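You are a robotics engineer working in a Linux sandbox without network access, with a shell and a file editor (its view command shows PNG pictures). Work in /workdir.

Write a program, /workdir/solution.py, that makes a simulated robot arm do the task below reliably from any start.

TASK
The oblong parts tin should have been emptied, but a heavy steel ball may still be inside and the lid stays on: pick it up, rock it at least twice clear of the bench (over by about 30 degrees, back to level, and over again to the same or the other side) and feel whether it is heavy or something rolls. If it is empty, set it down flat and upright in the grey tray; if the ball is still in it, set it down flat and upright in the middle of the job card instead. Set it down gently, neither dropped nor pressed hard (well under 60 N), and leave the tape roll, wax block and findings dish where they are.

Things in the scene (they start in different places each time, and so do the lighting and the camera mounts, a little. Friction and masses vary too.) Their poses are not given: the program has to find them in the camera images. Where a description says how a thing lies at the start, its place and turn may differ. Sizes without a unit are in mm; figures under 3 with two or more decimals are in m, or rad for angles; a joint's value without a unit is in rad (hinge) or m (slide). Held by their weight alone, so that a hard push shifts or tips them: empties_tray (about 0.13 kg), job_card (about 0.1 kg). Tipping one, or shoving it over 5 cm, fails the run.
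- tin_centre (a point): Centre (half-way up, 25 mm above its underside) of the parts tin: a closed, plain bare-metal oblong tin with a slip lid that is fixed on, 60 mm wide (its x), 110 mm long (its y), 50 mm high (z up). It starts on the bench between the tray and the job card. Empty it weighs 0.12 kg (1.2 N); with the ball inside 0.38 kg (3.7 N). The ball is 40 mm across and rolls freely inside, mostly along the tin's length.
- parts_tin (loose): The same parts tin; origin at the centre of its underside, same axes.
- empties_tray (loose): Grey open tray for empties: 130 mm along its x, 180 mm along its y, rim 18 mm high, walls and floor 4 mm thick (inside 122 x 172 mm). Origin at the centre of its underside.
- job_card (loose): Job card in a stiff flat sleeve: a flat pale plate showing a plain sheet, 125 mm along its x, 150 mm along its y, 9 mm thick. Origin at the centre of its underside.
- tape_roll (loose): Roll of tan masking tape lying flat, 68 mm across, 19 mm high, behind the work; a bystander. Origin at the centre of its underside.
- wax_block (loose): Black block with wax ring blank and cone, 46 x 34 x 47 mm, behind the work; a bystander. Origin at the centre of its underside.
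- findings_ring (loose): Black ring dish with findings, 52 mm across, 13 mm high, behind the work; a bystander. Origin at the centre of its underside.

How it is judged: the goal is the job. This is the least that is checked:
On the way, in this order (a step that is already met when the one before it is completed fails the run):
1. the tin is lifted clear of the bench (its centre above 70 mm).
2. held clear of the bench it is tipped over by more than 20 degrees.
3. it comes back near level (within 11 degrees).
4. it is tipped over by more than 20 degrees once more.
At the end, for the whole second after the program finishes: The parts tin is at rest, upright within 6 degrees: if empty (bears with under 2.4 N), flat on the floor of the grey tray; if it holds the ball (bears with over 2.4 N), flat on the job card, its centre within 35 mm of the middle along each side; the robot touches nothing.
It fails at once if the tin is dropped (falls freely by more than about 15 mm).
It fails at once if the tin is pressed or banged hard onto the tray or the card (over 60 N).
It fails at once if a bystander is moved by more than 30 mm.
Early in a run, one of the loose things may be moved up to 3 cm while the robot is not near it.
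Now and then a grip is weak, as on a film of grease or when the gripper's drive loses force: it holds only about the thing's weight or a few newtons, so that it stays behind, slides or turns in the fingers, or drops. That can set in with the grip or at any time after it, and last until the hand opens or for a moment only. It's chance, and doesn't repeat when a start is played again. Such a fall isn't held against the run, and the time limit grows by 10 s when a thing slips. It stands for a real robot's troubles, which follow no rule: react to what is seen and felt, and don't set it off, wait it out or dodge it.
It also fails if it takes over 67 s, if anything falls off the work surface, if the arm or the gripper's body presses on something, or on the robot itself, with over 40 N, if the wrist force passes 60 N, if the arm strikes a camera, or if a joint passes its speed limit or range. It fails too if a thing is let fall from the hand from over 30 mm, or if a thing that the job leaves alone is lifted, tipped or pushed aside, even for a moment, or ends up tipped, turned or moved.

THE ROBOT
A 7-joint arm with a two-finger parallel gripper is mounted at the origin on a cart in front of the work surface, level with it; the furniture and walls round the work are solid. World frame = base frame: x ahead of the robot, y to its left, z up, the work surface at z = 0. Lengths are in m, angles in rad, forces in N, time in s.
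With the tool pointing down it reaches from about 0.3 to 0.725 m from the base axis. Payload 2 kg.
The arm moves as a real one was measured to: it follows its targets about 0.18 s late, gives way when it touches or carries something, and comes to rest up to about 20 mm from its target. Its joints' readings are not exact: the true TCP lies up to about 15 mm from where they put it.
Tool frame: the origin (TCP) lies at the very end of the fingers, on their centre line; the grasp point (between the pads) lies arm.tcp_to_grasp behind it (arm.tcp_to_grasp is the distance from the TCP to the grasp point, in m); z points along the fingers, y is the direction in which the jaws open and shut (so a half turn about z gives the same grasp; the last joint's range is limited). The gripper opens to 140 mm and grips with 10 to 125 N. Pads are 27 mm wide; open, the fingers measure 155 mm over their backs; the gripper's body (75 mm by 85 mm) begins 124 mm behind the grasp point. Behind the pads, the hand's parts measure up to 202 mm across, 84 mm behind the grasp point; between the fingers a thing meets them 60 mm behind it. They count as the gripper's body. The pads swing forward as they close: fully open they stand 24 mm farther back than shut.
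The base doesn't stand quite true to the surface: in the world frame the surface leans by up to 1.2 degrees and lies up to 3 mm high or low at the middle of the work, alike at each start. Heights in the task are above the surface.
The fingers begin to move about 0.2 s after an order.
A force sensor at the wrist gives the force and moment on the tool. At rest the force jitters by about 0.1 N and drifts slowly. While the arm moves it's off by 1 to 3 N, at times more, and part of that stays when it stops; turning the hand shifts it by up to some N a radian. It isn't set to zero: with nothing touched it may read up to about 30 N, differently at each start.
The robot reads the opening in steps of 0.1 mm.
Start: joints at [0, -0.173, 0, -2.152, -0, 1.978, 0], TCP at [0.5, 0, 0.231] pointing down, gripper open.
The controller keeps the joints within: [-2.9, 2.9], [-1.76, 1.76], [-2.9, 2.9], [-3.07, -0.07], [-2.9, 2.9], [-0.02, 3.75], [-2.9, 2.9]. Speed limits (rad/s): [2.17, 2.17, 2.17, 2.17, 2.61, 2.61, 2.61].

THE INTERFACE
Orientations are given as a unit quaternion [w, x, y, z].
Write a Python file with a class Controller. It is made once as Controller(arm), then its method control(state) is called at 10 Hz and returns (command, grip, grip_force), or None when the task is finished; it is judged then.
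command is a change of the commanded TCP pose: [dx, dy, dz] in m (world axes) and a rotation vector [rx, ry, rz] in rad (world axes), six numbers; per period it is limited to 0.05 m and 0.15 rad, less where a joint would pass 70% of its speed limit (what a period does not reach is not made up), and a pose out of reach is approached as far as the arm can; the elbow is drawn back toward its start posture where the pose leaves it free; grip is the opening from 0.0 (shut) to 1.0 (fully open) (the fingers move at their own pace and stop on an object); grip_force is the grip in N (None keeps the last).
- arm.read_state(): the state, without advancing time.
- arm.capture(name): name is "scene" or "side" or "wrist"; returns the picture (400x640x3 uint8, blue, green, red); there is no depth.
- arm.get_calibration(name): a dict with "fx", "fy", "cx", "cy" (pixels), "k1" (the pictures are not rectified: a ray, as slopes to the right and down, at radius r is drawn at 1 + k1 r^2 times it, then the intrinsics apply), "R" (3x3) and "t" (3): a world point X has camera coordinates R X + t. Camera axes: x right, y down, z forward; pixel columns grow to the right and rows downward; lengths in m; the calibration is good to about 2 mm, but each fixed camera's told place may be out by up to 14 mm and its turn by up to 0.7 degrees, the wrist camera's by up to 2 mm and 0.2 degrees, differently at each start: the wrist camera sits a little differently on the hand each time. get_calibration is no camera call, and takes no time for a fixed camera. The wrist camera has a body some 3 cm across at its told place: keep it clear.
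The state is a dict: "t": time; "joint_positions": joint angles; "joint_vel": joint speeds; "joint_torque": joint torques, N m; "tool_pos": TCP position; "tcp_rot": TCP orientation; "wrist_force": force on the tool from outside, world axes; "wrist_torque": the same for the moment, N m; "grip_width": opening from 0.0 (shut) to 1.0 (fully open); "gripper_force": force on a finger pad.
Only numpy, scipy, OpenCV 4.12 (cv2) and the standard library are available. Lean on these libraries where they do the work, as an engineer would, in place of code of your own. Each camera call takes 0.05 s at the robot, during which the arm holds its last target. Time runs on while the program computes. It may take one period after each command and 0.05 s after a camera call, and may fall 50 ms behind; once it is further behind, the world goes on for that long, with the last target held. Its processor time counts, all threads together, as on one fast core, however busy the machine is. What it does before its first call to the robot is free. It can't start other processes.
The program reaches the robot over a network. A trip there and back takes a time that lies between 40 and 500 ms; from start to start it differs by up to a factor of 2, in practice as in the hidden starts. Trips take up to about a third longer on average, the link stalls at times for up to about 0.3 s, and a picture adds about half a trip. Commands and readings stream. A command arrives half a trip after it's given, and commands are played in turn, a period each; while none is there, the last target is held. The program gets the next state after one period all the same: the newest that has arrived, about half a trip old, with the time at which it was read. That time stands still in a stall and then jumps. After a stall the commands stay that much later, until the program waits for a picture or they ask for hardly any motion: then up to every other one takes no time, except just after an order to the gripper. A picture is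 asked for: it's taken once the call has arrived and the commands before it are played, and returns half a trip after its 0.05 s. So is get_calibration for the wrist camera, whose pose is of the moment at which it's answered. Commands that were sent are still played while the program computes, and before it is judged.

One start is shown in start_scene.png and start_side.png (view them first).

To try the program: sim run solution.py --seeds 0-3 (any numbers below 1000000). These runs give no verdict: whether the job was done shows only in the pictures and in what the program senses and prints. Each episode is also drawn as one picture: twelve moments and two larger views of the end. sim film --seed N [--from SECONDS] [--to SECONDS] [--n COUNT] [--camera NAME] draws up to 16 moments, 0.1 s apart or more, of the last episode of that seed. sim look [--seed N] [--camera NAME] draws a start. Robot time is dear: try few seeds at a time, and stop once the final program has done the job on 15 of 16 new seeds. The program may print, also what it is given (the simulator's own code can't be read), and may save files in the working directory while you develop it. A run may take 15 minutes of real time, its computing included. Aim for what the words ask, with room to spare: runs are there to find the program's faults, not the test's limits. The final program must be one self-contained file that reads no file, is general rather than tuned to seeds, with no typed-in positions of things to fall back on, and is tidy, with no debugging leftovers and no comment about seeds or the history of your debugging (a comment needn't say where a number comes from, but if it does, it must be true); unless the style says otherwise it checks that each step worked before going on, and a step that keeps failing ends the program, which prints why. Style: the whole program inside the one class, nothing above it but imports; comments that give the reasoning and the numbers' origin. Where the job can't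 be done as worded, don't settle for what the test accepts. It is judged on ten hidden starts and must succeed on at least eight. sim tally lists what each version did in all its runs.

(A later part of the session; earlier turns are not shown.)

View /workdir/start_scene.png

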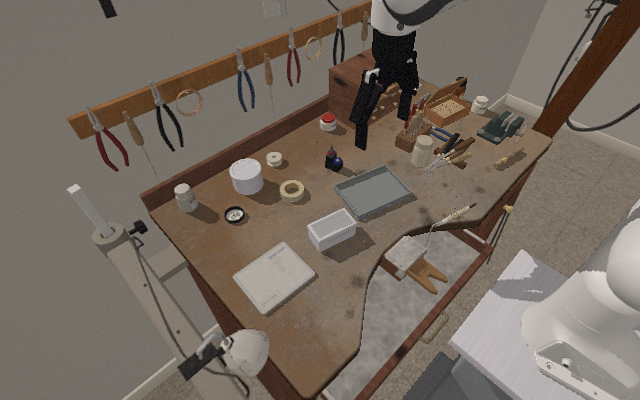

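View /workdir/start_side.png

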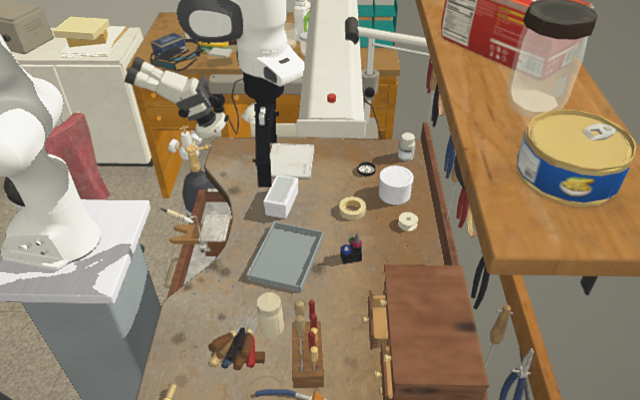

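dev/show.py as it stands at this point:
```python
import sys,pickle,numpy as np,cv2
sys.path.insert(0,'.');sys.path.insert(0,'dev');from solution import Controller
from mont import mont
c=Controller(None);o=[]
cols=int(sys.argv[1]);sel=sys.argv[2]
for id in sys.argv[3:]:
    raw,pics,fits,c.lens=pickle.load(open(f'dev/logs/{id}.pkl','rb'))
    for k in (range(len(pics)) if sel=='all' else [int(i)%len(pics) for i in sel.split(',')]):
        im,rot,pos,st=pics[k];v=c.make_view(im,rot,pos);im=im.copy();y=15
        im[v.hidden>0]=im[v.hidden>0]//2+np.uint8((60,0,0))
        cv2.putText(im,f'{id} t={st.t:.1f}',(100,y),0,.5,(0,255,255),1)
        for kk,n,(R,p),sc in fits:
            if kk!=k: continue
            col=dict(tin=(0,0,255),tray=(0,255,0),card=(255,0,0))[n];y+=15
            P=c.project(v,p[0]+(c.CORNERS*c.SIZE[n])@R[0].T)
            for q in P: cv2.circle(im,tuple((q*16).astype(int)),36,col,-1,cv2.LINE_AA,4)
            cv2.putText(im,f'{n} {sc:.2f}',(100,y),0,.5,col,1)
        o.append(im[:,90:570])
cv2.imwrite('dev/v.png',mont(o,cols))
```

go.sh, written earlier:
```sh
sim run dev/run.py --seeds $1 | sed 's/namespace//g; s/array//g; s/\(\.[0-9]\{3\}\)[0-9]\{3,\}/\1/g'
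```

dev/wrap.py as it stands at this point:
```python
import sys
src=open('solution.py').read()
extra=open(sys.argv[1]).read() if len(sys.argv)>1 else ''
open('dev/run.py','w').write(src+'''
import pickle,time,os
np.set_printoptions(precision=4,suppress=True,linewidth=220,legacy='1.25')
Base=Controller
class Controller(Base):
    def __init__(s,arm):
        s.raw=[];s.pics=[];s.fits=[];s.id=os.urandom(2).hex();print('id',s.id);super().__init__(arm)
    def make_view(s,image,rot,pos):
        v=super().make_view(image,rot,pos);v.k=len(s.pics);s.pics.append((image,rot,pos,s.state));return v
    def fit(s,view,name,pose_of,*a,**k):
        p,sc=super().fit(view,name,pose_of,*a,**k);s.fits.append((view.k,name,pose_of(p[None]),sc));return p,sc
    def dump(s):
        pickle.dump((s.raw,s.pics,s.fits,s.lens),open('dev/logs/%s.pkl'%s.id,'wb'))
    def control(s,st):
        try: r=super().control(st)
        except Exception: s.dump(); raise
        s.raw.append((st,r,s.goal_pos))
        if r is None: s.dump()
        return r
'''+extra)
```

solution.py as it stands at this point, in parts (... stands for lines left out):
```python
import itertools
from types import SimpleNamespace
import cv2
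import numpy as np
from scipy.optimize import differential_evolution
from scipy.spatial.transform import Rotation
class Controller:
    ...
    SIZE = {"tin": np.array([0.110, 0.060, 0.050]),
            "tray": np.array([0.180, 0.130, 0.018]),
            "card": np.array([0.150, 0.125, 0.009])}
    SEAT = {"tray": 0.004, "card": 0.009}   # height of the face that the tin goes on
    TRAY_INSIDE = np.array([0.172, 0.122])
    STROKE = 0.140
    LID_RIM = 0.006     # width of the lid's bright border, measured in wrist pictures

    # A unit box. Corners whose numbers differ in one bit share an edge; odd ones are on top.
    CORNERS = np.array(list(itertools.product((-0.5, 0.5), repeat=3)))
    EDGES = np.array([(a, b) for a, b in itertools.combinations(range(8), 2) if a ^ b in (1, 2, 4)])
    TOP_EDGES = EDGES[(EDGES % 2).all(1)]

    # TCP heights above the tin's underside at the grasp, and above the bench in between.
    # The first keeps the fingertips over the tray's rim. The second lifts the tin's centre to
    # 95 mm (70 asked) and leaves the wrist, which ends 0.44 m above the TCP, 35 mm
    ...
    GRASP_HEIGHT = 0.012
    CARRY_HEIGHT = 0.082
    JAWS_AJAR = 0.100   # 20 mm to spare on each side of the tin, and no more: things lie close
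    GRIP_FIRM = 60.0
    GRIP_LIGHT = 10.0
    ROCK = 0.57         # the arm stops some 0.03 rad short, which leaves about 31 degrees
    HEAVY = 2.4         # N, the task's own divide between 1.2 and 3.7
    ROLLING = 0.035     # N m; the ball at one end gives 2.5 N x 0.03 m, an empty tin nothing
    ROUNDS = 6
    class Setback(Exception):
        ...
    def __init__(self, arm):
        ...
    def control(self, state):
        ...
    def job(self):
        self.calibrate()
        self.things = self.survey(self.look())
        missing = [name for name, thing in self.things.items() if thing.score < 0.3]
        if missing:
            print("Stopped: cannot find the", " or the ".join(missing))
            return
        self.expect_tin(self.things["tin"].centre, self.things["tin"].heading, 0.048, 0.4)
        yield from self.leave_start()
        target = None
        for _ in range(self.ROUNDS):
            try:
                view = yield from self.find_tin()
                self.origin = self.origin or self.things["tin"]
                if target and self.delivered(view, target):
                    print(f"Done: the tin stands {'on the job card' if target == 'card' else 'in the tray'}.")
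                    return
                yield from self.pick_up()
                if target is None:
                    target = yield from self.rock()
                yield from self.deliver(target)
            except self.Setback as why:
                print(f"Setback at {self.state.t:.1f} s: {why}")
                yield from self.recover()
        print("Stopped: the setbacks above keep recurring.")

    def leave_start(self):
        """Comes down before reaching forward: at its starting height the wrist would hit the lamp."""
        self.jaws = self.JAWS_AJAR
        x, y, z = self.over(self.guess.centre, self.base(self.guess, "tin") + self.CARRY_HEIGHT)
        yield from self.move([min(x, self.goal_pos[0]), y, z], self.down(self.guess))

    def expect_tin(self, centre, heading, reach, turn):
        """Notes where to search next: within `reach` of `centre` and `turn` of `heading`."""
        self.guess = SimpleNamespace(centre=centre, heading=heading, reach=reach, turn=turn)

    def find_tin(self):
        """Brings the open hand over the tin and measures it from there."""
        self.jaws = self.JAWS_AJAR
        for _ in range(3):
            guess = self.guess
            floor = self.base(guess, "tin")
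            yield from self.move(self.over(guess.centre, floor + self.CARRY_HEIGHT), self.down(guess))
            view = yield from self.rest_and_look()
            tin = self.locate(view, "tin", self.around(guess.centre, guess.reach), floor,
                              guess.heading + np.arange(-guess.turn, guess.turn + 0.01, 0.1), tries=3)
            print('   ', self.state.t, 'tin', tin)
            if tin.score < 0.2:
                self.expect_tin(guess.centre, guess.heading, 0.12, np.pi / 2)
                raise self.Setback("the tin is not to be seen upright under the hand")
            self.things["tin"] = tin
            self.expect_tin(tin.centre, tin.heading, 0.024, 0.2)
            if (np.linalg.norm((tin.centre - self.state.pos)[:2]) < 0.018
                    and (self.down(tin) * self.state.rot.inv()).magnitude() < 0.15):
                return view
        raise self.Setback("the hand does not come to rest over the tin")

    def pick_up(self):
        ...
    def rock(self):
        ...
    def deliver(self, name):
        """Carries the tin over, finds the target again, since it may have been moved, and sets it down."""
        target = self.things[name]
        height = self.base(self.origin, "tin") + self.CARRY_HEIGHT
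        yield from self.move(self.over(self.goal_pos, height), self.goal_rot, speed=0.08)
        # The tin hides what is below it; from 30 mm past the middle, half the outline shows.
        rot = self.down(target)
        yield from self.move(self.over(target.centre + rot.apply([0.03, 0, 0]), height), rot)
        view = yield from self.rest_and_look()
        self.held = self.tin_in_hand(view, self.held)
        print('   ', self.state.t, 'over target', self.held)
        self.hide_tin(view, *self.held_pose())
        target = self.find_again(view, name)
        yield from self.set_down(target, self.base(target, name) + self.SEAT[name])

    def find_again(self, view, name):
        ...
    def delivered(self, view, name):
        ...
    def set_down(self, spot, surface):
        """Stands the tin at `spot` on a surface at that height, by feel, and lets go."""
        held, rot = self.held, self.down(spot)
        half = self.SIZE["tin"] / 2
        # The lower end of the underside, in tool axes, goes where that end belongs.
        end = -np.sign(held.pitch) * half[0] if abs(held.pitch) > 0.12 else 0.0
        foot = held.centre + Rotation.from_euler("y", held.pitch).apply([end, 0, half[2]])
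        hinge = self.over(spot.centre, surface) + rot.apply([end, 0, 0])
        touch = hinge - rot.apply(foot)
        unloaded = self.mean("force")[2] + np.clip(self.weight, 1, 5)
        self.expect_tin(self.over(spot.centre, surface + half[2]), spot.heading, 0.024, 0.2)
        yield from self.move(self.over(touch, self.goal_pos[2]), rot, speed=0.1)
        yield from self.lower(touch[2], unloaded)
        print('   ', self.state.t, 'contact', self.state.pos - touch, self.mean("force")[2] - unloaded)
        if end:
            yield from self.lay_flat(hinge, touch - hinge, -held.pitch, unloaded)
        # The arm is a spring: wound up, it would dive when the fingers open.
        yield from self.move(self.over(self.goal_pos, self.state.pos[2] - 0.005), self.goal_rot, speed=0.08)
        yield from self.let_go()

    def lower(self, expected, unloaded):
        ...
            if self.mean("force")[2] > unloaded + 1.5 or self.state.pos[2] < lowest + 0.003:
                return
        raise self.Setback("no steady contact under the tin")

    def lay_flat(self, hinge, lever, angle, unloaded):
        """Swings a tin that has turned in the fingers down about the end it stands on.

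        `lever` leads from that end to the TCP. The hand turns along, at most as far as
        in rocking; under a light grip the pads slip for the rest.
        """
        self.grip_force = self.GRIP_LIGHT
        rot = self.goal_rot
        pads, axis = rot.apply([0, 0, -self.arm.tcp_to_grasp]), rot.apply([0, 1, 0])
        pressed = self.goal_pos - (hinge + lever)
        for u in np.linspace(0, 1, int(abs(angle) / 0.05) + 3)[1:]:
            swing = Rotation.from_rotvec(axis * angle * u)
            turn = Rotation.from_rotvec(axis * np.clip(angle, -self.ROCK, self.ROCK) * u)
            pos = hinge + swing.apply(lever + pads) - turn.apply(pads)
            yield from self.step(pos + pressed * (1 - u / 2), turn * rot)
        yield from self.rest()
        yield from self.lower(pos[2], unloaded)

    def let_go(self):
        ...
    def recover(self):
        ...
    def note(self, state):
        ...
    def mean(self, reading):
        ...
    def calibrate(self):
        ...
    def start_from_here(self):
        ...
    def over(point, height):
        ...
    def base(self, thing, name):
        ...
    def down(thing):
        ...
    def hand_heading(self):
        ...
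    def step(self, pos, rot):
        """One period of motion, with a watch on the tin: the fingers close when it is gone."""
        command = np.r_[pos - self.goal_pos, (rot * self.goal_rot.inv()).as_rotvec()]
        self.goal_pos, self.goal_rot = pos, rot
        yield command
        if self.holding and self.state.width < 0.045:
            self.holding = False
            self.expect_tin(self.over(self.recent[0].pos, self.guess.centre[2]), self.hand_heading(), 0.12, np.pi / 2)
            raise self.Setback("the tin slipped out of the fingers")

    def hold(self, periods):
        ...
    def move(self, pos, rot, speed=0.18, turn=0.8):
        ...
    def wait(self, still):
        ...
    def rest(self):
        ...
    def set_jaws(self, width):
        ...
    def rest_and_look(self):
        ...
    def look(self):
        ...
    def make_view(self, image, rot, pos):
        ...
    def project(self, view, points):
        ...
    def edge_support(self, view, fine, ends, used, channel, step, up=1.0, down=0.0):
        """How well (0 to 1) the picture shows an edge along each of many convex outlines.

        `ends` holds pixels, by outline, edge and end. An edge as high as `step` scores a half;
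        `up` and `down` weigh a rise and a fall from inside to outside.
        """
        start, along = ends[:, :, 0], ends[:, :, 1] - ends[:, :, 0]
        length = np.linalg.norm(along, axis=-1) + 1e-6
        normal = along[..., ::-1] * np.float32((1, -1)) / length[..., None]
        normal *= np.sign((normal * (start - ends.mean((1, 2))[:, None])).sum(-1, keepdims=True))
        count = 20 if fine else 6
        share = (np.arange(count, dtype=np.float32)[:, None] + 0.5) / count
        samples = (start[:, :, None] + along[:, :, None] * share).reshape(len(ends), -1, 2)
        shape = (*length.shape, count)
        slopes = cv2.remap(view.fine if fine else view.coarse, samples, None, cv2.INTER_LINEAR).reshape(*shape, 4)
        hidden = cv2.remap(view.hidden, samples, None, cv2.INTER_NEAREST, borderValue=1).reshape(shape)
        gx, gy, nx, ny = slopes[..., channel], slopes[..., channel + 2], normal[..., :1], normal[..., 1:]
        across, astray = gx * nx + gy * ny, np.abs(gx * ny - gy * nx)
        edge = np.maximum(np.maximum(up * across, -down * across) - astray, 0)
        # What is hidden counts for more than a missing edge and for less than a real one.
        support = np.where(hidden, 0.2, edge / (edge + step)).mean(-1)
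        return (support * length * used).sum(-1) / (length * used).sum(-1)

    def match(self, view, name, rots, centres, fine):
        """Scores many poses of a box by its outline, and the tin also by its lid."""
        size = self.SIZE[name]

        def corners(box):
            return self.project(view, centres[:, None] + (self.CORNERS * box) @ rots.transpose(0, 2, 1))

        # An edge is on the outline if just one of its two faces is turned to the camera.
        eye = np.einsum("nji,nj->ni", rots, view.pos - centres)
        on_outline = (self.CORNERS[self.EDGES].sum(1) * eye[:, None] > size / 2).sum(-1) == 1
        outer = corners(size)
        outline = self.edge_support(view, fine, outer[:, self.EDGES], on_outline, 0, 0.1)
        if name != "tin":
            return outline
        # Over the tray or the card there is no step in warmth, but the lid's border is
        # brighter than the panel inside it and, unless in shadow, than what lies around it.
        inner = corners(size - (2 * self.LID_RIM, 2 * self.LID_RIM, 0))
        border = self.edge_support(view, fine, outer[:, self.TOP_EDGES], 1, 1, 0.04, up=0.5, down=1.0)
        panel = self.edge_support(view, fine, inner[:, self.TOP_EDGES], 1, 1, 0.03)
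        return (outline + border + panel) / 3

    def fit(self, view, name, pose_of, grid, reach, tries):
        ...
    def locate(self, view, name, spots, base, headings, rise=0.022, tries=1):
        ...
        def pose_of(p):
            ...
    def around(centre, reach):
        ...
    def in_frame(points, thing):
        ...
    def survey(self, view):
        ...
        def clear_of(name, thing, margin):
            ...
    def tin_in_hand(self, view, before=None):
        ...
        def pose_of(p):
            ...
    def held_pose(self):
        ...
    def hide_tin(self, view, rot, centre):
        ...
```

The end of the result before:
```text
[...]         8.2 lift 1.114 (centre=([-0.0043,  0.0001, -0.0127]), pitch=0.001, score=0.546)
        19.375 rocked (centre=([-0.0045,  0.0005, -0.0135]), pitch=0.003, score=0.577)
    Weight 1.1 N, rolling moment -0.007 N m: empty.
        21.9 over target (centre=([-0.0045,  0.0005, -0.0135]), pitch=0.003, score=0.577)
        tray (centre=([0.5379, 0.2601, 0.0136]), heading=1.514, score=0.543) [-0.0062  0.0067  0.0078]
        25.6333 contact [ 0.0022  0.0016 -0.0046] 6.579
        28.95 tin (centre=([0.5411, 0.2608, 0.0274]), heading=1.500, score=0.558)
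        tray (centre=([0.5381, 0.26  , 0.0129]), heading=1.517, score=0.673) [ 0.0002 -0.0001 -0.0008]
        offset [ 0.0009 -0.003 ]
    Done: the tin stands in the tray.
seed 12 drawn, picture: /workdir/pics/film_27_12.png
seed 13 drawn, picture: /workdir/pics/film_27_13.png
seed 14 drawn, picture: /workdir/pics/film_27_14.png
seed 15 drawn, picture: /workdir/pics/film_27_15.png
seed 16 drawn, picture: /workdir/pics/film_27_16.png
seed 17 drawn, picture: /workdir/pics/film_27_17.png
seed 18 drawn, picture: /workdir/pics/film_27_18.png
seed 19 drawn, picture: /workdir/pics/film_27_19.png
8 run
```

```bash
cd /workdir; f(){ sed "s/@T@/$1/;s/@W@/$2/;s/@D@/$3/" dev/fault.py > dev/f.py; python3 dev/wrap.py dev/f.py; sh dev/go.sh $4; }
f 3.2 0.06045 100 13
cat > dev/f2.py <<'E'
Logged=Controller
class Controller(Logged):
    first=True;skew=False
    def down(s,t):
        r=Base.down(t)
        return r*Rotation.from_euler('y',s.A) if s.skew else r
    A=0.8
    def pick_up(s):
        if not s.first: return (yield from super().pick_up())
        s.skew=True
        yield from s.move(s.goal_pos,s.down(s.things['tin']),turn=.5)
        yield from s.rest_and_look()
        try: yield from super().pick_up()
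        finally: s.skew=False
    def rock(s):
        if not s.first: return (yield from super().rock())
        s.first=False
        yield from s.move(s.goal_pos+(0,0,.05),s.goal_rot)
        yield from s.move(s.goal_pos,s.down(s.things['tin']),turn=.5)
        return 'card' if s.weight>2.4 else 'tray'
E
python3 dev/wrap.py dev/f2.py; sh dev/go.sh 13; sed -i 's/A=0.8/A=-0.8/' dev/f2.py;  python3 dev/wrap.py dev/f2.py; sh dev/go.sh 16
```

```text
seed 13: ran (59.48 s, 2.33 s of it while the program computed)
  peaks (forces smoothed over 0.04 s; joint_speed as a share of its limit): {'wrist_N': 10.21, 'joint_speed': 0.59}
  printed:
    id c850
        3.7083 tin (centre=([0.5149, 0.1687, 0.0277]), heading=1.102, score=0.718)
        miss [0.0025 0.001  0.0007]
        7.8 lift 3.746 (centre=([-0.0013, -0.0012, -0.0118]), pitch=0.005, score=0.546)
        18.2833 rocked (centre=([ 0.0264, -0.001 ,  0.0339]), pitch=1.065, score=0.362)
    Setback at 18.3 s: the tin slipped while it was rocked
        19.7667 recover (centre=([ 0.0264, -0.001 ,  0.0339]), pitch=1.065, score=0.362)
        23.0083 contact [-0.0047  0.0016 -0.0247] -3.772
    fault over 27.125
        30.7417 tin (centre=([0.5163, 0.1919, 0.0214]), heading=1.422, score=0.268)
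        32.2667 tin (centre=([0.5133, 0.1902, 0.0274]), heading=1.611, score=0.699)
        33.6417 tin (centre=([0.5129, 0.1898, 0.028 ]), heading=1.607, score=0.710)
        miss [0.0016 0.0019 0.0009]
        37.8917 lift 4.092 (centre=([-0.0009, -0.0012, -0.0115]), pitch=-0.002, score=0.572)
        48.0 rocked (centre=([-0.0007, -0.0012, -0.011 ]), pitch=-0.006, score=0.551)
    Weight 4.0 N, rolling moment 0.108 N m: ball inside.
        51.025 over target (centre=([-0.0007, -0.0012, -0.011 ]), pitch=-0.006, score=0.551)
        card (centre=([ 0.4984, -0.1104,  0.0161]), heading=1.357, score=0.488) [ 0.0129 -0.019  -0.0014]
        54.9667 contact [-0.0013  0.0017 -0.0037] 6.233
        57.9167 tin (centre=([ 0.4967, -0.1089,  0.0389]), heading=1.362, score=0.500)
        card (centre=([ 0.4984, -0.1108,  0.015 ]), heading=1.352, score=0.532) [ 0.0001 -0.0005 -0.0012]
        offset [0.0015 0.0021]
    Done: the tin stands on the job card.
seed 13 drawn, picture: /workdir/pics/film_28_13.png
1 run
seed 13: stopped at 67.00 s: out of time (67.0 s, 1.93 s of it while the program computed)
  peaks (forces smoothed over 0.04 s; joint_speed as a share of its limit): {'wrist_N': 32.7, 'joint_speed': 0.74}
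  printed:
    id bc86
        3.6917 tin (centre=([0.5149, 0.1686, 0.0278]), heading=1.103, score=0.719)
        miss [-0.0066 -0.0001 -0.0006]
        10.8833 lift 3.593 (centre=([ 0.0072, -0.    ,  0.0315]), pitch=-1.142, score=0.449)
        12.2417 contact [ 0.002  -0.0036 -0.0745] -3.731
    Setback at 18.4 s: the tin stayed behind
        22.5417 tin (centre=([0.4917, 0.1356, 0.0278]), heading=1.103, score=0.647)
        24.5833 tin (centre=([0.4933, 0.1366, 0.0254]), heading=1.099, score=0.727)
        miss [-0.0039  0.0013 -0.0004]
        31.925 lift 3.650 (centre=([ 0.008 , -0.0012,  0.0282]), pitch=-1.134, score=0.516)
        33.3833 contact [-0.0005 -0.0011 -0.0622] -3.571
    Setback at 39.4 s: the tin stayed behind
        43.0 tin (centre=([0.4814, 0.103 , 0.0289]), heading=1.079, score=0.611)
        44.5417 tin (centre=([0.4817, 0.1014, 0.0287]), heading=1.076, score=0.725)
        miss [-0.0054  0.0011 -0.0017]
        51.725 lift 4.055 (centre=([ 0.007 , -0.0003,  0.0308]), pitch=-1.142, score=0.518)
        52.9833 contact [ 0.0014 -0.0034 -0.0731] -3.835
    Setback at 59.2 s: the tin stayed behind
        63.5167 tin (centre=([0.4633, 0.0684, 0.0297]), heading=1.063, score=0.411)
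        65.3583 tin (centre=([0.4586, 0.0574, 0.0279]), heading=1.072, score=0.703)
seed 13 drawn, picture: /workdir/pics/film_29_13.png
1 run
seed 16: ran (55.28 s, 2.91 s of it while the program computed)
  peaks (forces smoothed over 0.04 s; joint_speed as a share of its limit): {'wrist_N': 11.77, 'joint_speed': 0.58}
  printed:
    id 8a84
        3.7833 tin (centre=([0.4745, 0.1333, 0.0276]), heading=1.422, score=0.629)
        miss [-0.0048 -0.0034  0.0048]
        miss [0.0014 0.001  0.0009]
        12.8667 lift 0.973 (centre=([-0.011 , -0.0006, -0.0054]), pitch=0.772, score=0.592)
        17.8917 over target (centre=([-0.011 , -0.0006, -0.0054]), pitch=0.772, score=0.592)
        tray (centre=([0.5856, 0.3634, 0.0123]), heading=1.347, score=0.534) [-0.0085  0.0331  0.0087]
        20.9417 contact [-0.0027 -0.0012 -0.0021] 6.334
        27.6917 tin (centre=([0.5703, 0.3502, 0.0296]), heading=1.275, score=0.482)
        29.15 tin (centre=([0.57  , 0.3506, 0.0293]), heading=1.276, score=0.479)
        30.6167 tin (centre=([0.5699, 0.3502, 0.0291]), heading=1.274, score=0.481)
    Setback at 30.6 s: the hand does not come to rest over the tin
        32.9917 tin (centre=([0.5695, 0.3508, 0.0288]), heading=1.280, score=0.490)
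        34.55 tin (centre=([0.5695, 0.3505, 0.0281]), heading=1.279, score=0.497)
        36.1083 tin (centre=([0.57  , 0.3501, 0.0297]), heading=1.286, score=0.478)
    Setback at 36.1 s: the hand does not come to rest over the tin
        38.6417 tin (centre=([0.5696, 0.3504, 0.0279]), heading=1.276, score=0.491)
        40.225 tin (centre=([0.5698, 0.3504, 0.0286]), heading=1.279, score=0.484)
        41.7 tin (centre=([0.57  , 0.3502, 0.0292]), heading=1.278, score=0.479)
    Setback at 41.7 s: the hand does not come to rest over the tin
        44.2417 tin (centre=([0.5698, 0.3502, 0.0288]), heading=1.283, score=0.476)
        45.95 tin (centre=([0.5699, 0.3506, 0.0289]), heading=1.277, score=0.477)
        47.425 tin (centre=([0.5701, 0.3505, 0.0294]), heading=1.275, score=0.483)
    Setback at 47.4 s: the hand does not come to rest over the tin
        49.8833 tin (centre=([0.5698, 0.3504, 0.0287]), heading=1.273, score=0.477)
        51.3667 tin (centre=([0.5697, 0.3504, 0.0285]), heading=1.272, score=0.481)
        52.8167 tin (centre=([0.5699, 0.3503, 0.0295]), heading=1.273, score=0.476)
    Setback at 52.8 s: the hand does not come to rest over the tin
    Stopped: the setbacks above keep recurring.
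seed 16 drawn, picture: /workdir/pics/film_30_16.png
1 run
```

```bash
cd /workdir; python3 dev/show.py 4 2,3,4,5 c850 bc86 8a84; sim film --seed 16 --from 19 --to 28 --n 12 --camera scene
```

View /workdir/dev/v.png

View /workdir/pics/film_30_16.png

```text
picture: /workdir/pics/part_1_16.png
Traceback (most recent call last):
  File "/workdir/dev/show.py", line 7, in <module>
    raw,pics,fits,c.lens=pickle.load(open(f'dev/logs/{id}.pkl','rb'))
                                     ~~~~^^^^^^^^^^^^^^^^^^^^^^^^^^^
FileNotFoundError: [Errno 2] No such file or directory: 'dev/logs/bc86.pkl'
```

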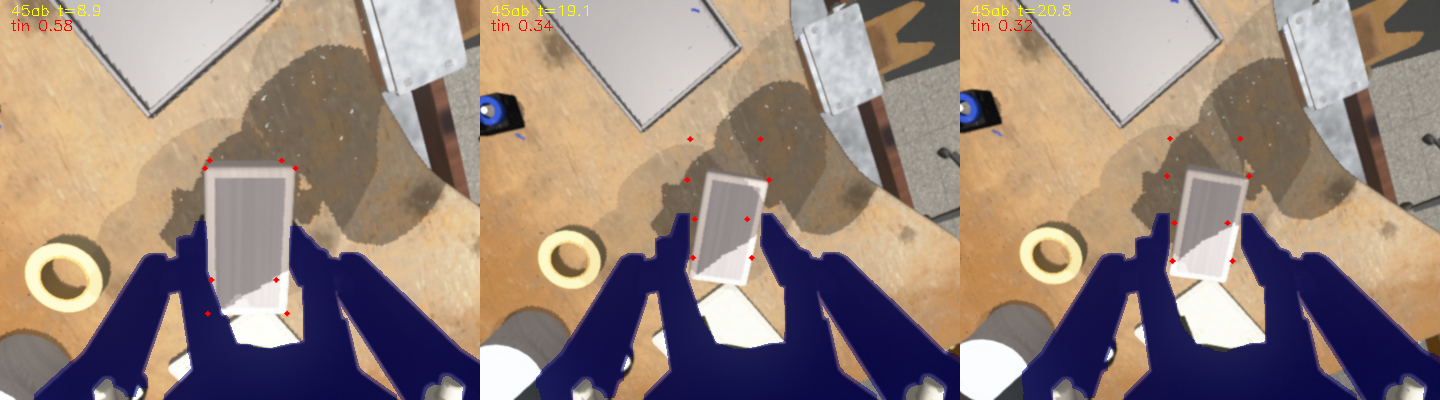

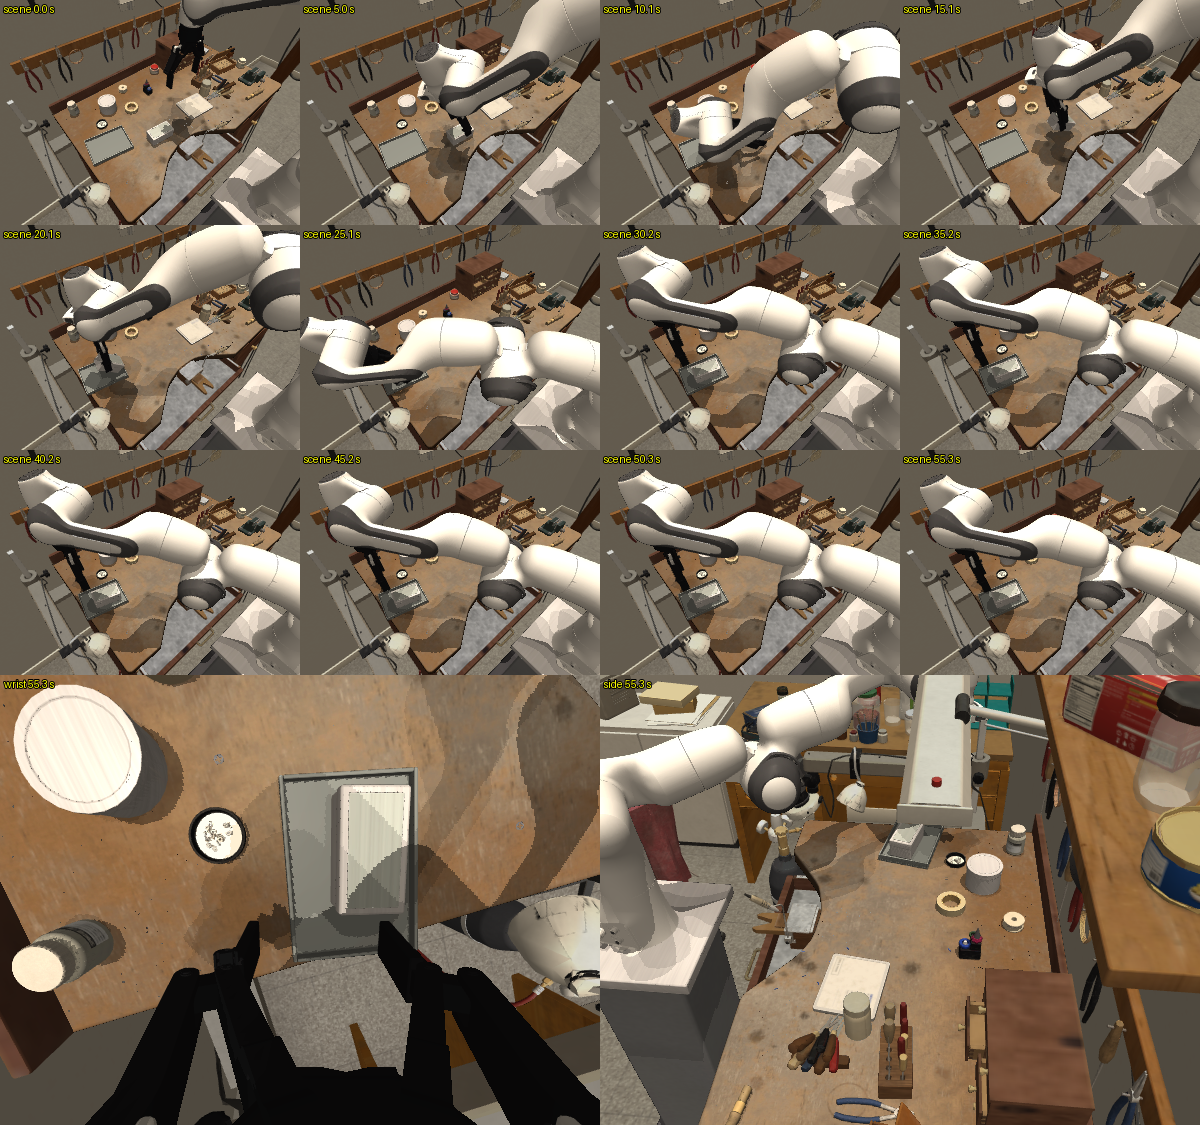

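```bash
cd /workdir; python3 - <<'E'
s=open('solution.py').read()
def rep(a,b,n=1):
    global s
    assert s.count(a)==n,a
    s=s.replace(a,b)
rep('''.heading, 0.048, 0.4)''','''.heading, reach=0.048)     # it may yet be moved''')
rep('''    def expect_tin(self, centre, heading, reach, turn):
        """Notes where to search next: within `reach` of `centre` and `turn` of `heading`."""
        self.guess = SimpleNamespace(centre=centre, heading=heading, reach=reach, turn=turn)
''','''    def expect_tin(self, centre, heading, reach=0.024):
        """Notes where to search for the tin first."""
        self.guess = SimpleNamespace(centre=centre, heading=heading, reach=reach)
''')
rep('''                              guess.heading + np.arange(-guess.turn, guess.turn + 0.01, 0.1), tries=3)
''','''                              guess.heading + np.arange(-0.3, 0.31, 0.1), tries=3)
            # The tin scores 0.6 or more on the bench and 0.4 or more on the tray or the card,
            # whose corners score nearly as much: a find farther off has to be clearly better.
            if tin.score < 0.55:
                far = self.locate(view, "tin", self.around(guess.centre, 0.12), floor, np.arange(0, np.pi, 0.1), tries=3)
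                tin = far if far.score > tin.score + 0.1 else tin
''')
rep('''            if tin.score < 0.2:
                self.expect_tin(guess.centre, guess.heading, 0.12, np.pi / 2)
''','''            if tin.score < 0.3:
''')
rep(", 0.024, 0.2)",")",2)
rep(", self.hand_heading(), 0.12, np.pi / 2)",", self.hand_heading(), reach=0.048)")
rep('''        if self.holding and self.state.width < 0.045:''','''        if self.holding and (self.state.width < 0.045 or self.mean("pinch") < 0.05):''')
rep("the fingers close when it is gone.","once it is gone the pads close or go slack.")
rep('''        self.hide_tin(view, *self.held_pose())
''','''        if abs(self.held.pitch) > self.SLIGHT_TURN:
            raise self.Setback("the tin has turned in the fingers")
        self.hide_tin(view, *self.held_pose())
''')
rep('''np.clip(angle, -self.ROCK, self.ROCK) * u)''','''np.sign(angle) * np.clip(abs(angle) - self.SLIGHT_TURN, 0, self.ROCK) * u)''')
rep('''        `lever` leads from that end to the TCP. The hand turns along, at most as far as
        in rocking; under a light grip the pads slip for the rest.''','''        `lever` leads from that end to the TCP. Under a light grip the pads slip by a
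        slight turn; for more than that the hand turns along.''')
rep('''    HEAVY =''','''    # A tin turned farther than this in the fingers is laid flat by leaning the hand. That is
    # done mid-bench only: over a far tray it would stretch the elbow straight.
    SLIGHT_TURN = 0.25
    HEAVY =''')
open('solution.py','w').write(s)
s=open('dev/f2.py').read()
s=s.replace("        try: yield from super().pick_up()\n","        try: yield from super().pick_up()\n        except s.Setback: s.first=False; raise\n").replace('A=-0.8','A=0.8')
open('dev/f2.py','w').write(s)
s=open('dev/wrap.py').read()
s=s.replace("if r is None: s.dump()","if r is None or 63<st['t']<63.5: s.dump()")
open('dev/wrap.py','w').write(s)
E
python3 dev/wrap.py dev/f2.py; sh dev/go.sh 13 | tee dev/o.txt; python3 dev/show.py 4 all $(grep ' id ' dev/o.txt | awk '{print $2}')
```

View /workdir/dev/v.png

```text
seed 13: ran (51.39 s, 2.38 s of it while the program computed)
  peaks (forces smoothed over 0.04 s; joint_speed as a share of its limit): {'wrist_N': 26.86, 'joint_speed': 0.71}
  printed:
    id faf2
        3.6917 tin (centre=([0.5149, 0.1686, 0.0278]), heading=1.103, score=0.719)
        miss [-0.0066 -0.0001 -0.0006]
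        10.8833 lift 3.592 (centre=([ 0.007 , -0.    ,  0.0313]), pitch=-1.145, score=0.448)
        12.2417 contact [ 0.0019 -0.0035 -0.0747] -3.727
    Setback at 18.4 s: the tin stayed behind
        22.5417 tin (centre=([0.492 , 0.1357, 0.0276]), heading=1.098, score=0.651)
        24.5833 tin (centre=([0.4936, 0.137 , 0.0246]), heading=1.095, score=0.720)
        miss [-0.0016  0.0023 -0.0062]
        29.8 lift 4.244 (centre=([-0.0001, -0.0018, -0.0214]), pitch=-0.013, score=0.554)
        40.1167 rocked (centre=([ 0.0003, -0.0016, -0.0208]), pitch=0.000, score=0.546)
    Weight 4.0 N, rolling moment 0.077 N m: ball inside.
        42.2917 over target (centre=([ 0.0003, -0.0016, -0.0208]), pitch=0.000, score=0.546)
        card (centre=([ 0.4984, -0.1097,  0.0161]), heading=1.353, score=0.489) [ 0.0129 -0.0183 -0.0014]
        46.3167 contact [-0.0006  0.0014 -0.0046] 6.062
        49.35 tin (centre=([ 0.4973, -0.1093,  0.0382]), heading=1.341, score=0.497)
        card (centre=([ 0.4984, -0.1111,  0.0151]), heading=1.353, score=0.531) [-0.0001 -0.0014 -0.001 ]
        offset [0.0016 0.0014]
    Done: the tin stands on the job card.
seed 13 drawn, picture: /workdir/pics/film_31_13.png
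1 run
```

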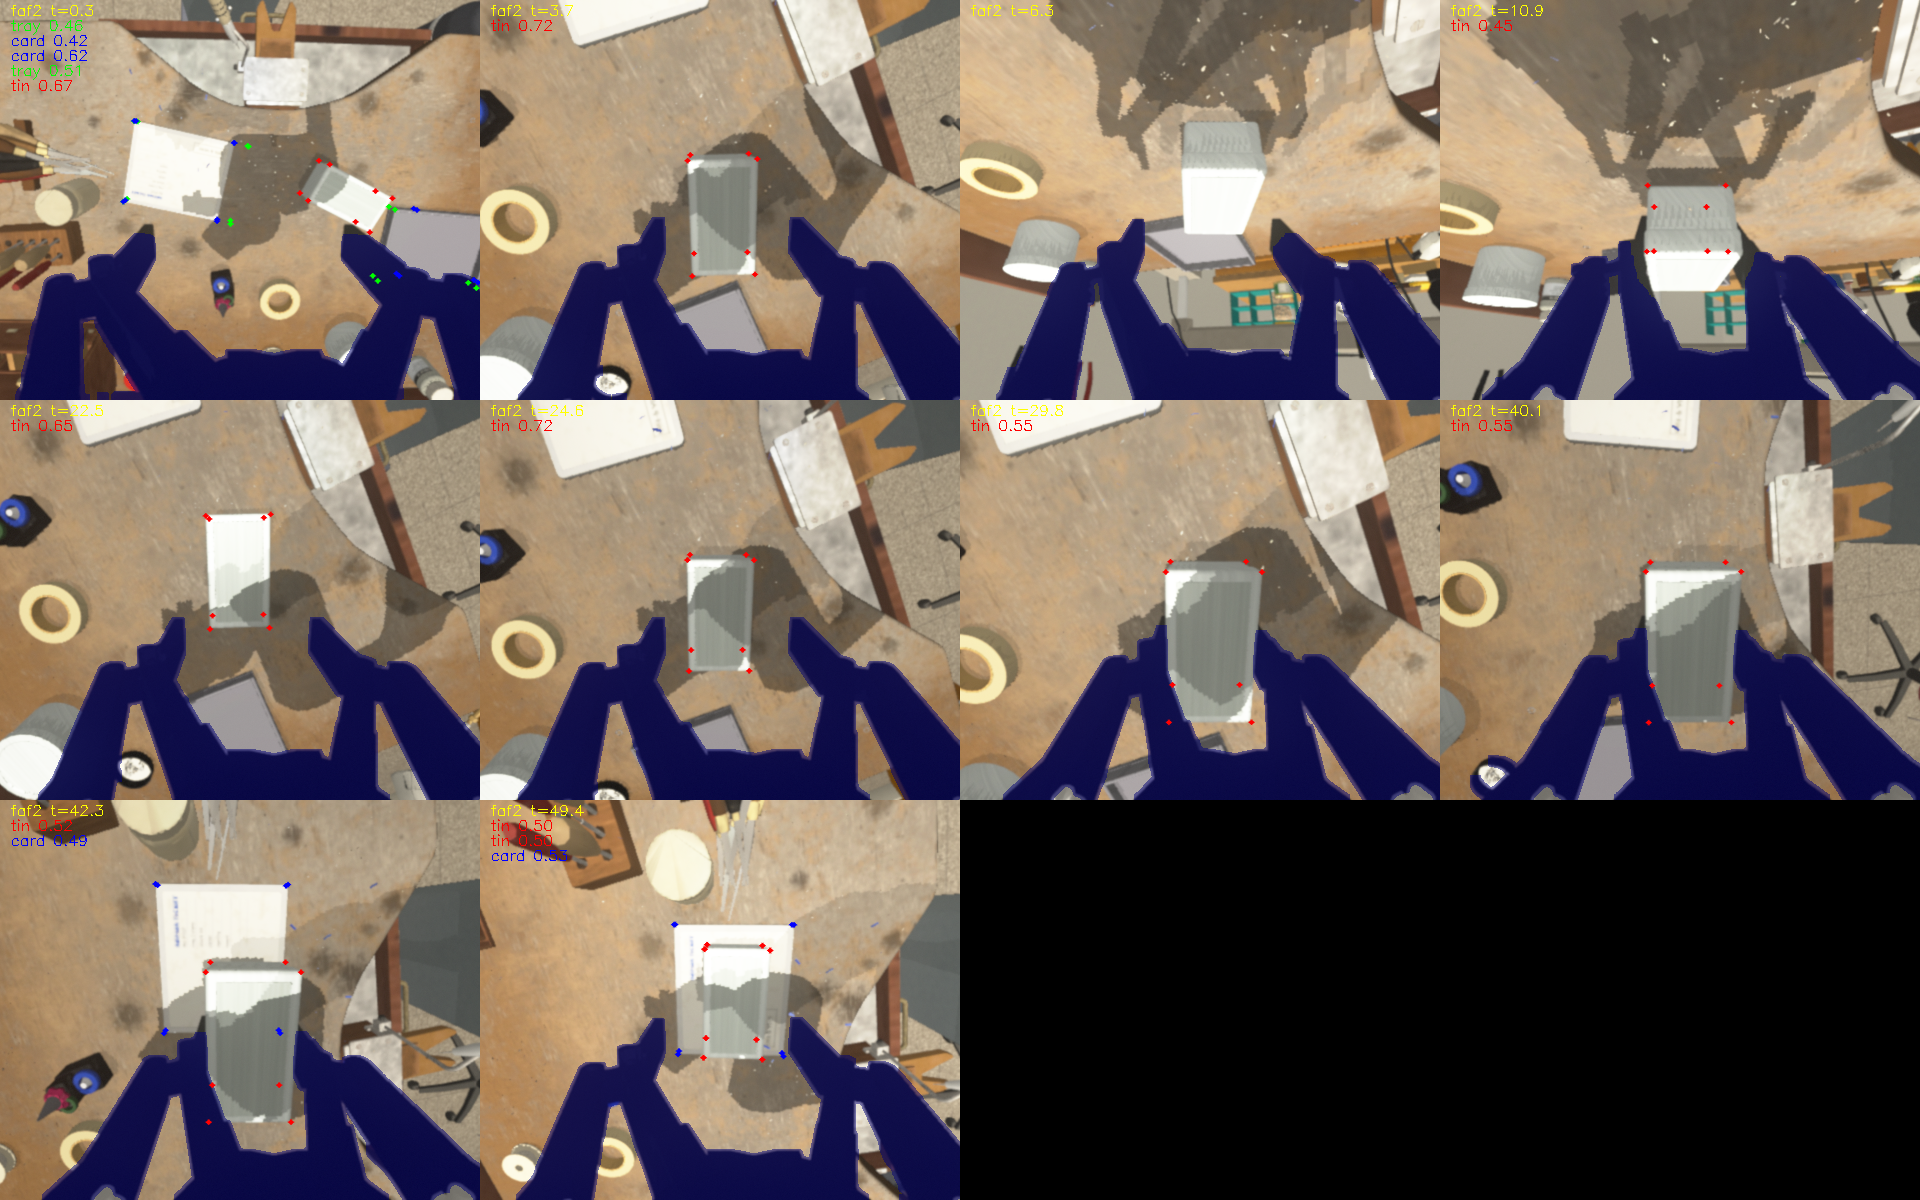

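```bash
cd /workdir; python3 - <<'E'
s=open('solution.py').read()
def rep(a,b,n=1):
    global s
    assert s.count(a)==n,a
    s=s.replace(a,b)
rep('''        return (outline + border + panel) / 3
''','''        # Seen edge-on, a lid would match any one line, so it then counts only as hidden.
        shown = np.clip((eye[:, 2] - size[2] / 2) / np.linalg.norm(eye, axis=1) / 0.4, 0, 1)
        return (outline + shown * (border + panel) + (1 - shown) * 2 * self.UNSEEN) / 3
''')
rep('''        # What is hidden counts for more than a missing edge and for less than a real one.
''','')
rep("np.where(hidden, 0.2,","np.where(hidden, self.UNSEEN,")
rep('''
    # A unit box.''','''    UNSEEN = 0.2        # score of a hidden edge: more than a missing one, less than a real one

    # A unit box.''')
open('solution.py','w').write(s)
E
cat > dev/t4.py <<'E'
import sys,pickle,numpy as np
sys.path.insert(0,'.');from solution import Controller
np.set_printoptions(precision=4,suppress=True,legacy='1.25')
c=Controller(None)
for id,ks in (('faf2',[3,6]),('8a84',[3,4]),('c850',[3]),('45ab',[3])):
    raw,pics,fits,c.lens=pickle.load(open(f'dev/logs/{id}.pkl','rb'))
    for k in ks:
        im,rot,pos,c.state=pics[k];print(id,k,c.tin_in_hand(c.make_view(im,rot,pos)))
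E
python3 dev/t4.py;  python3 dev/wrap.py dev/f2.py; sh dev/go.sh 13;sed -i 's/A=0.8/A=-0.8/' dev/f2.py;  python3 dev/wrap.py dev/f2.py; sh dev/go.sh 16
```

```text
faf2 3 namespace(centre=array([ 0.014 , -0.0013, -0.0035]), pitch=-0.8140414349958797, score=0.3674304543223501)
faf2 6 namespace(centre=array([-0.0001, -0.0018, -0.0214]), pitch=-0.0131613554491192, score=0.5541337728500366)
8a84 3 namespace(centre=array([-0.011 , -0.0006, -0.0054]), pitch=0.7729219630017777, score=0.5924483637015024)
8a84 4 namespace(centre=array([-0.0101, -0.0006, -0.0033]), pitch=0.7658835037247333, score=0.39720692361394566)
c850 3 namespace(centre=array([ 0.0264, -0.001 ,  0.0339]), pitch=1.0657439111553877, score=0.36271963516871136)
45ab 3 namespace(centre=array([-0.0123, -0.0005,  0.0342]), pitch=-0.5863310962800079, score=0.3390948474407196)
seed 13: ran (49.8 s, 2.29 s of it while the program computed)
  peaks (forces smoothed over 0.04 s; joint_speed as a share of its limit): {'wrist_N': 15.78, 'joint_speed': 0.72}
  printed:
    id 2134
        3.6833 tin (centre=([0.5149, 0.1687, 0.0279]), heading=1.105, score=0.720)
        miss [-0.0066 -0.0001 -0.0006]
        10.6 lift 3.944 (centre=([ 0.014 , -0.0013, -0.0031]), pitch=-0.814, score=0.374)
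        11.825 contact [ 0.0021 -0.003  -0.0295] -3.876
    Setback at 17.0 s: the tin stayed behind
        21.3583 tin (centre=([0.51  , 0.1578, 0.0252]), heading=1.086, score=0.687)
        miss [-0.0008  0.0009 -0.01  ]
        miss [0.0051 0.0024 0.0019]
        28.4333 lift 3.564 (centre=([-0.0011, -0.0012, -0.0143]), pitch=-0.004, score=0.548)
        38.4083 rocked (centre=([-0.0006, -0.0012, -0.0138]), pitch=0.031, score=0.548)
    Weight 3.6 N, rolling moment 0.081 N m: ball inside.
        40.9167 over target (centre=([-0.0006, -0.0012, -0.0138]), pitch=0.031, score=0.548)
        card (centre=([ 0.4983, -0.1106,  0.0156]), heading=1.353, score=0.490) [ 0.0128 -0.0192 -0.0019]
        44.6583 contact [-0.001   0.0018 -0.0005] 7.080
        47.6917 tin (centre=([ 0.497 , -0.1094,  0.0384]), heading=1.349, score=0.496)
        card (centre=([ 0.4986, -0.1107,  0.0147]), heading=1.352, score=0.531) [ 0.0002 -0.0001 -0.0008]
        offset [0.0009 0.0019]
    Done: the tin stands on the job card.
seed 13 drawn, picture: /workdir/pics/film_32_13.png
1 run
seed 16: ran (48.73 s, 2.54 s of it while the program computed)
  peaks (forces smoothed over 0.04 s; joint_speed as a share of its limit): {'wrist_N': 6.11, 'joint_speed': 0.37}
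  printed:
    id 729e
        3.825 tin (centre=([0.4744, 0.1333, 0.0277]), heading=1.424, score=0.632)
        miss [-0.005  -0.004   0.0039]
        miss [0.0015 0.0015 0.0017]
        12.4833 lift 1.092 (centre=([-0.0107, -0.0003, -0.005 ]), pitch=0.774, score=0.593)
        17.525 over target (centre=([-0.0107, -0.0003, -0.005 ]), pitch=0.774, score=0.593)
    Setback at 17.5 s: the tin has turned in the fingers
        18.5333 recover (centre=([-0.0107, -0.0003, -0.005 ]), pitch=0.774, score=0.593)
        23.7833 contact [-0.0043  0.0024  0.0025] 4.311
        31.4417 tin (centre=([0.4717, 0.1318, 0.0285]), heading=1.395, score=0.641)
        miss [-0.0034  0.0003  0.0022]
        36.0083 lift 1.024 (centre=([ 0.0017, -0.    , -0.0064]), pitch=-0.003, score=0.532)
        39.8417 over target (centre=([ 0.0017, -0.    , -0.0064]), pitch=-0.003, score=0.532)
        tray (centre=([0.5637, 0.3551, 0.0112]), heading=1.354, score=0.503) [-0.0304  0.0248  0.0077]
        43.4667 contact [-0.0001  0.0001 -0.001 ] 5.793
        46.6417 tin (centre=([0.5641, 0.3542, 0.0304]), heading=1.351, score=0.453)
        tray (centre=([0.5645, 0.3554, 0.0132]), heading=1.351, score=0.650) [0.0008 0.0002 0.002 ]
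        offset [-0.0012  0.0001]
    Done: the tin stands in the tray.
seed 16 drawn, picture: /workdir/pics/film_33_16.png
1 run
```

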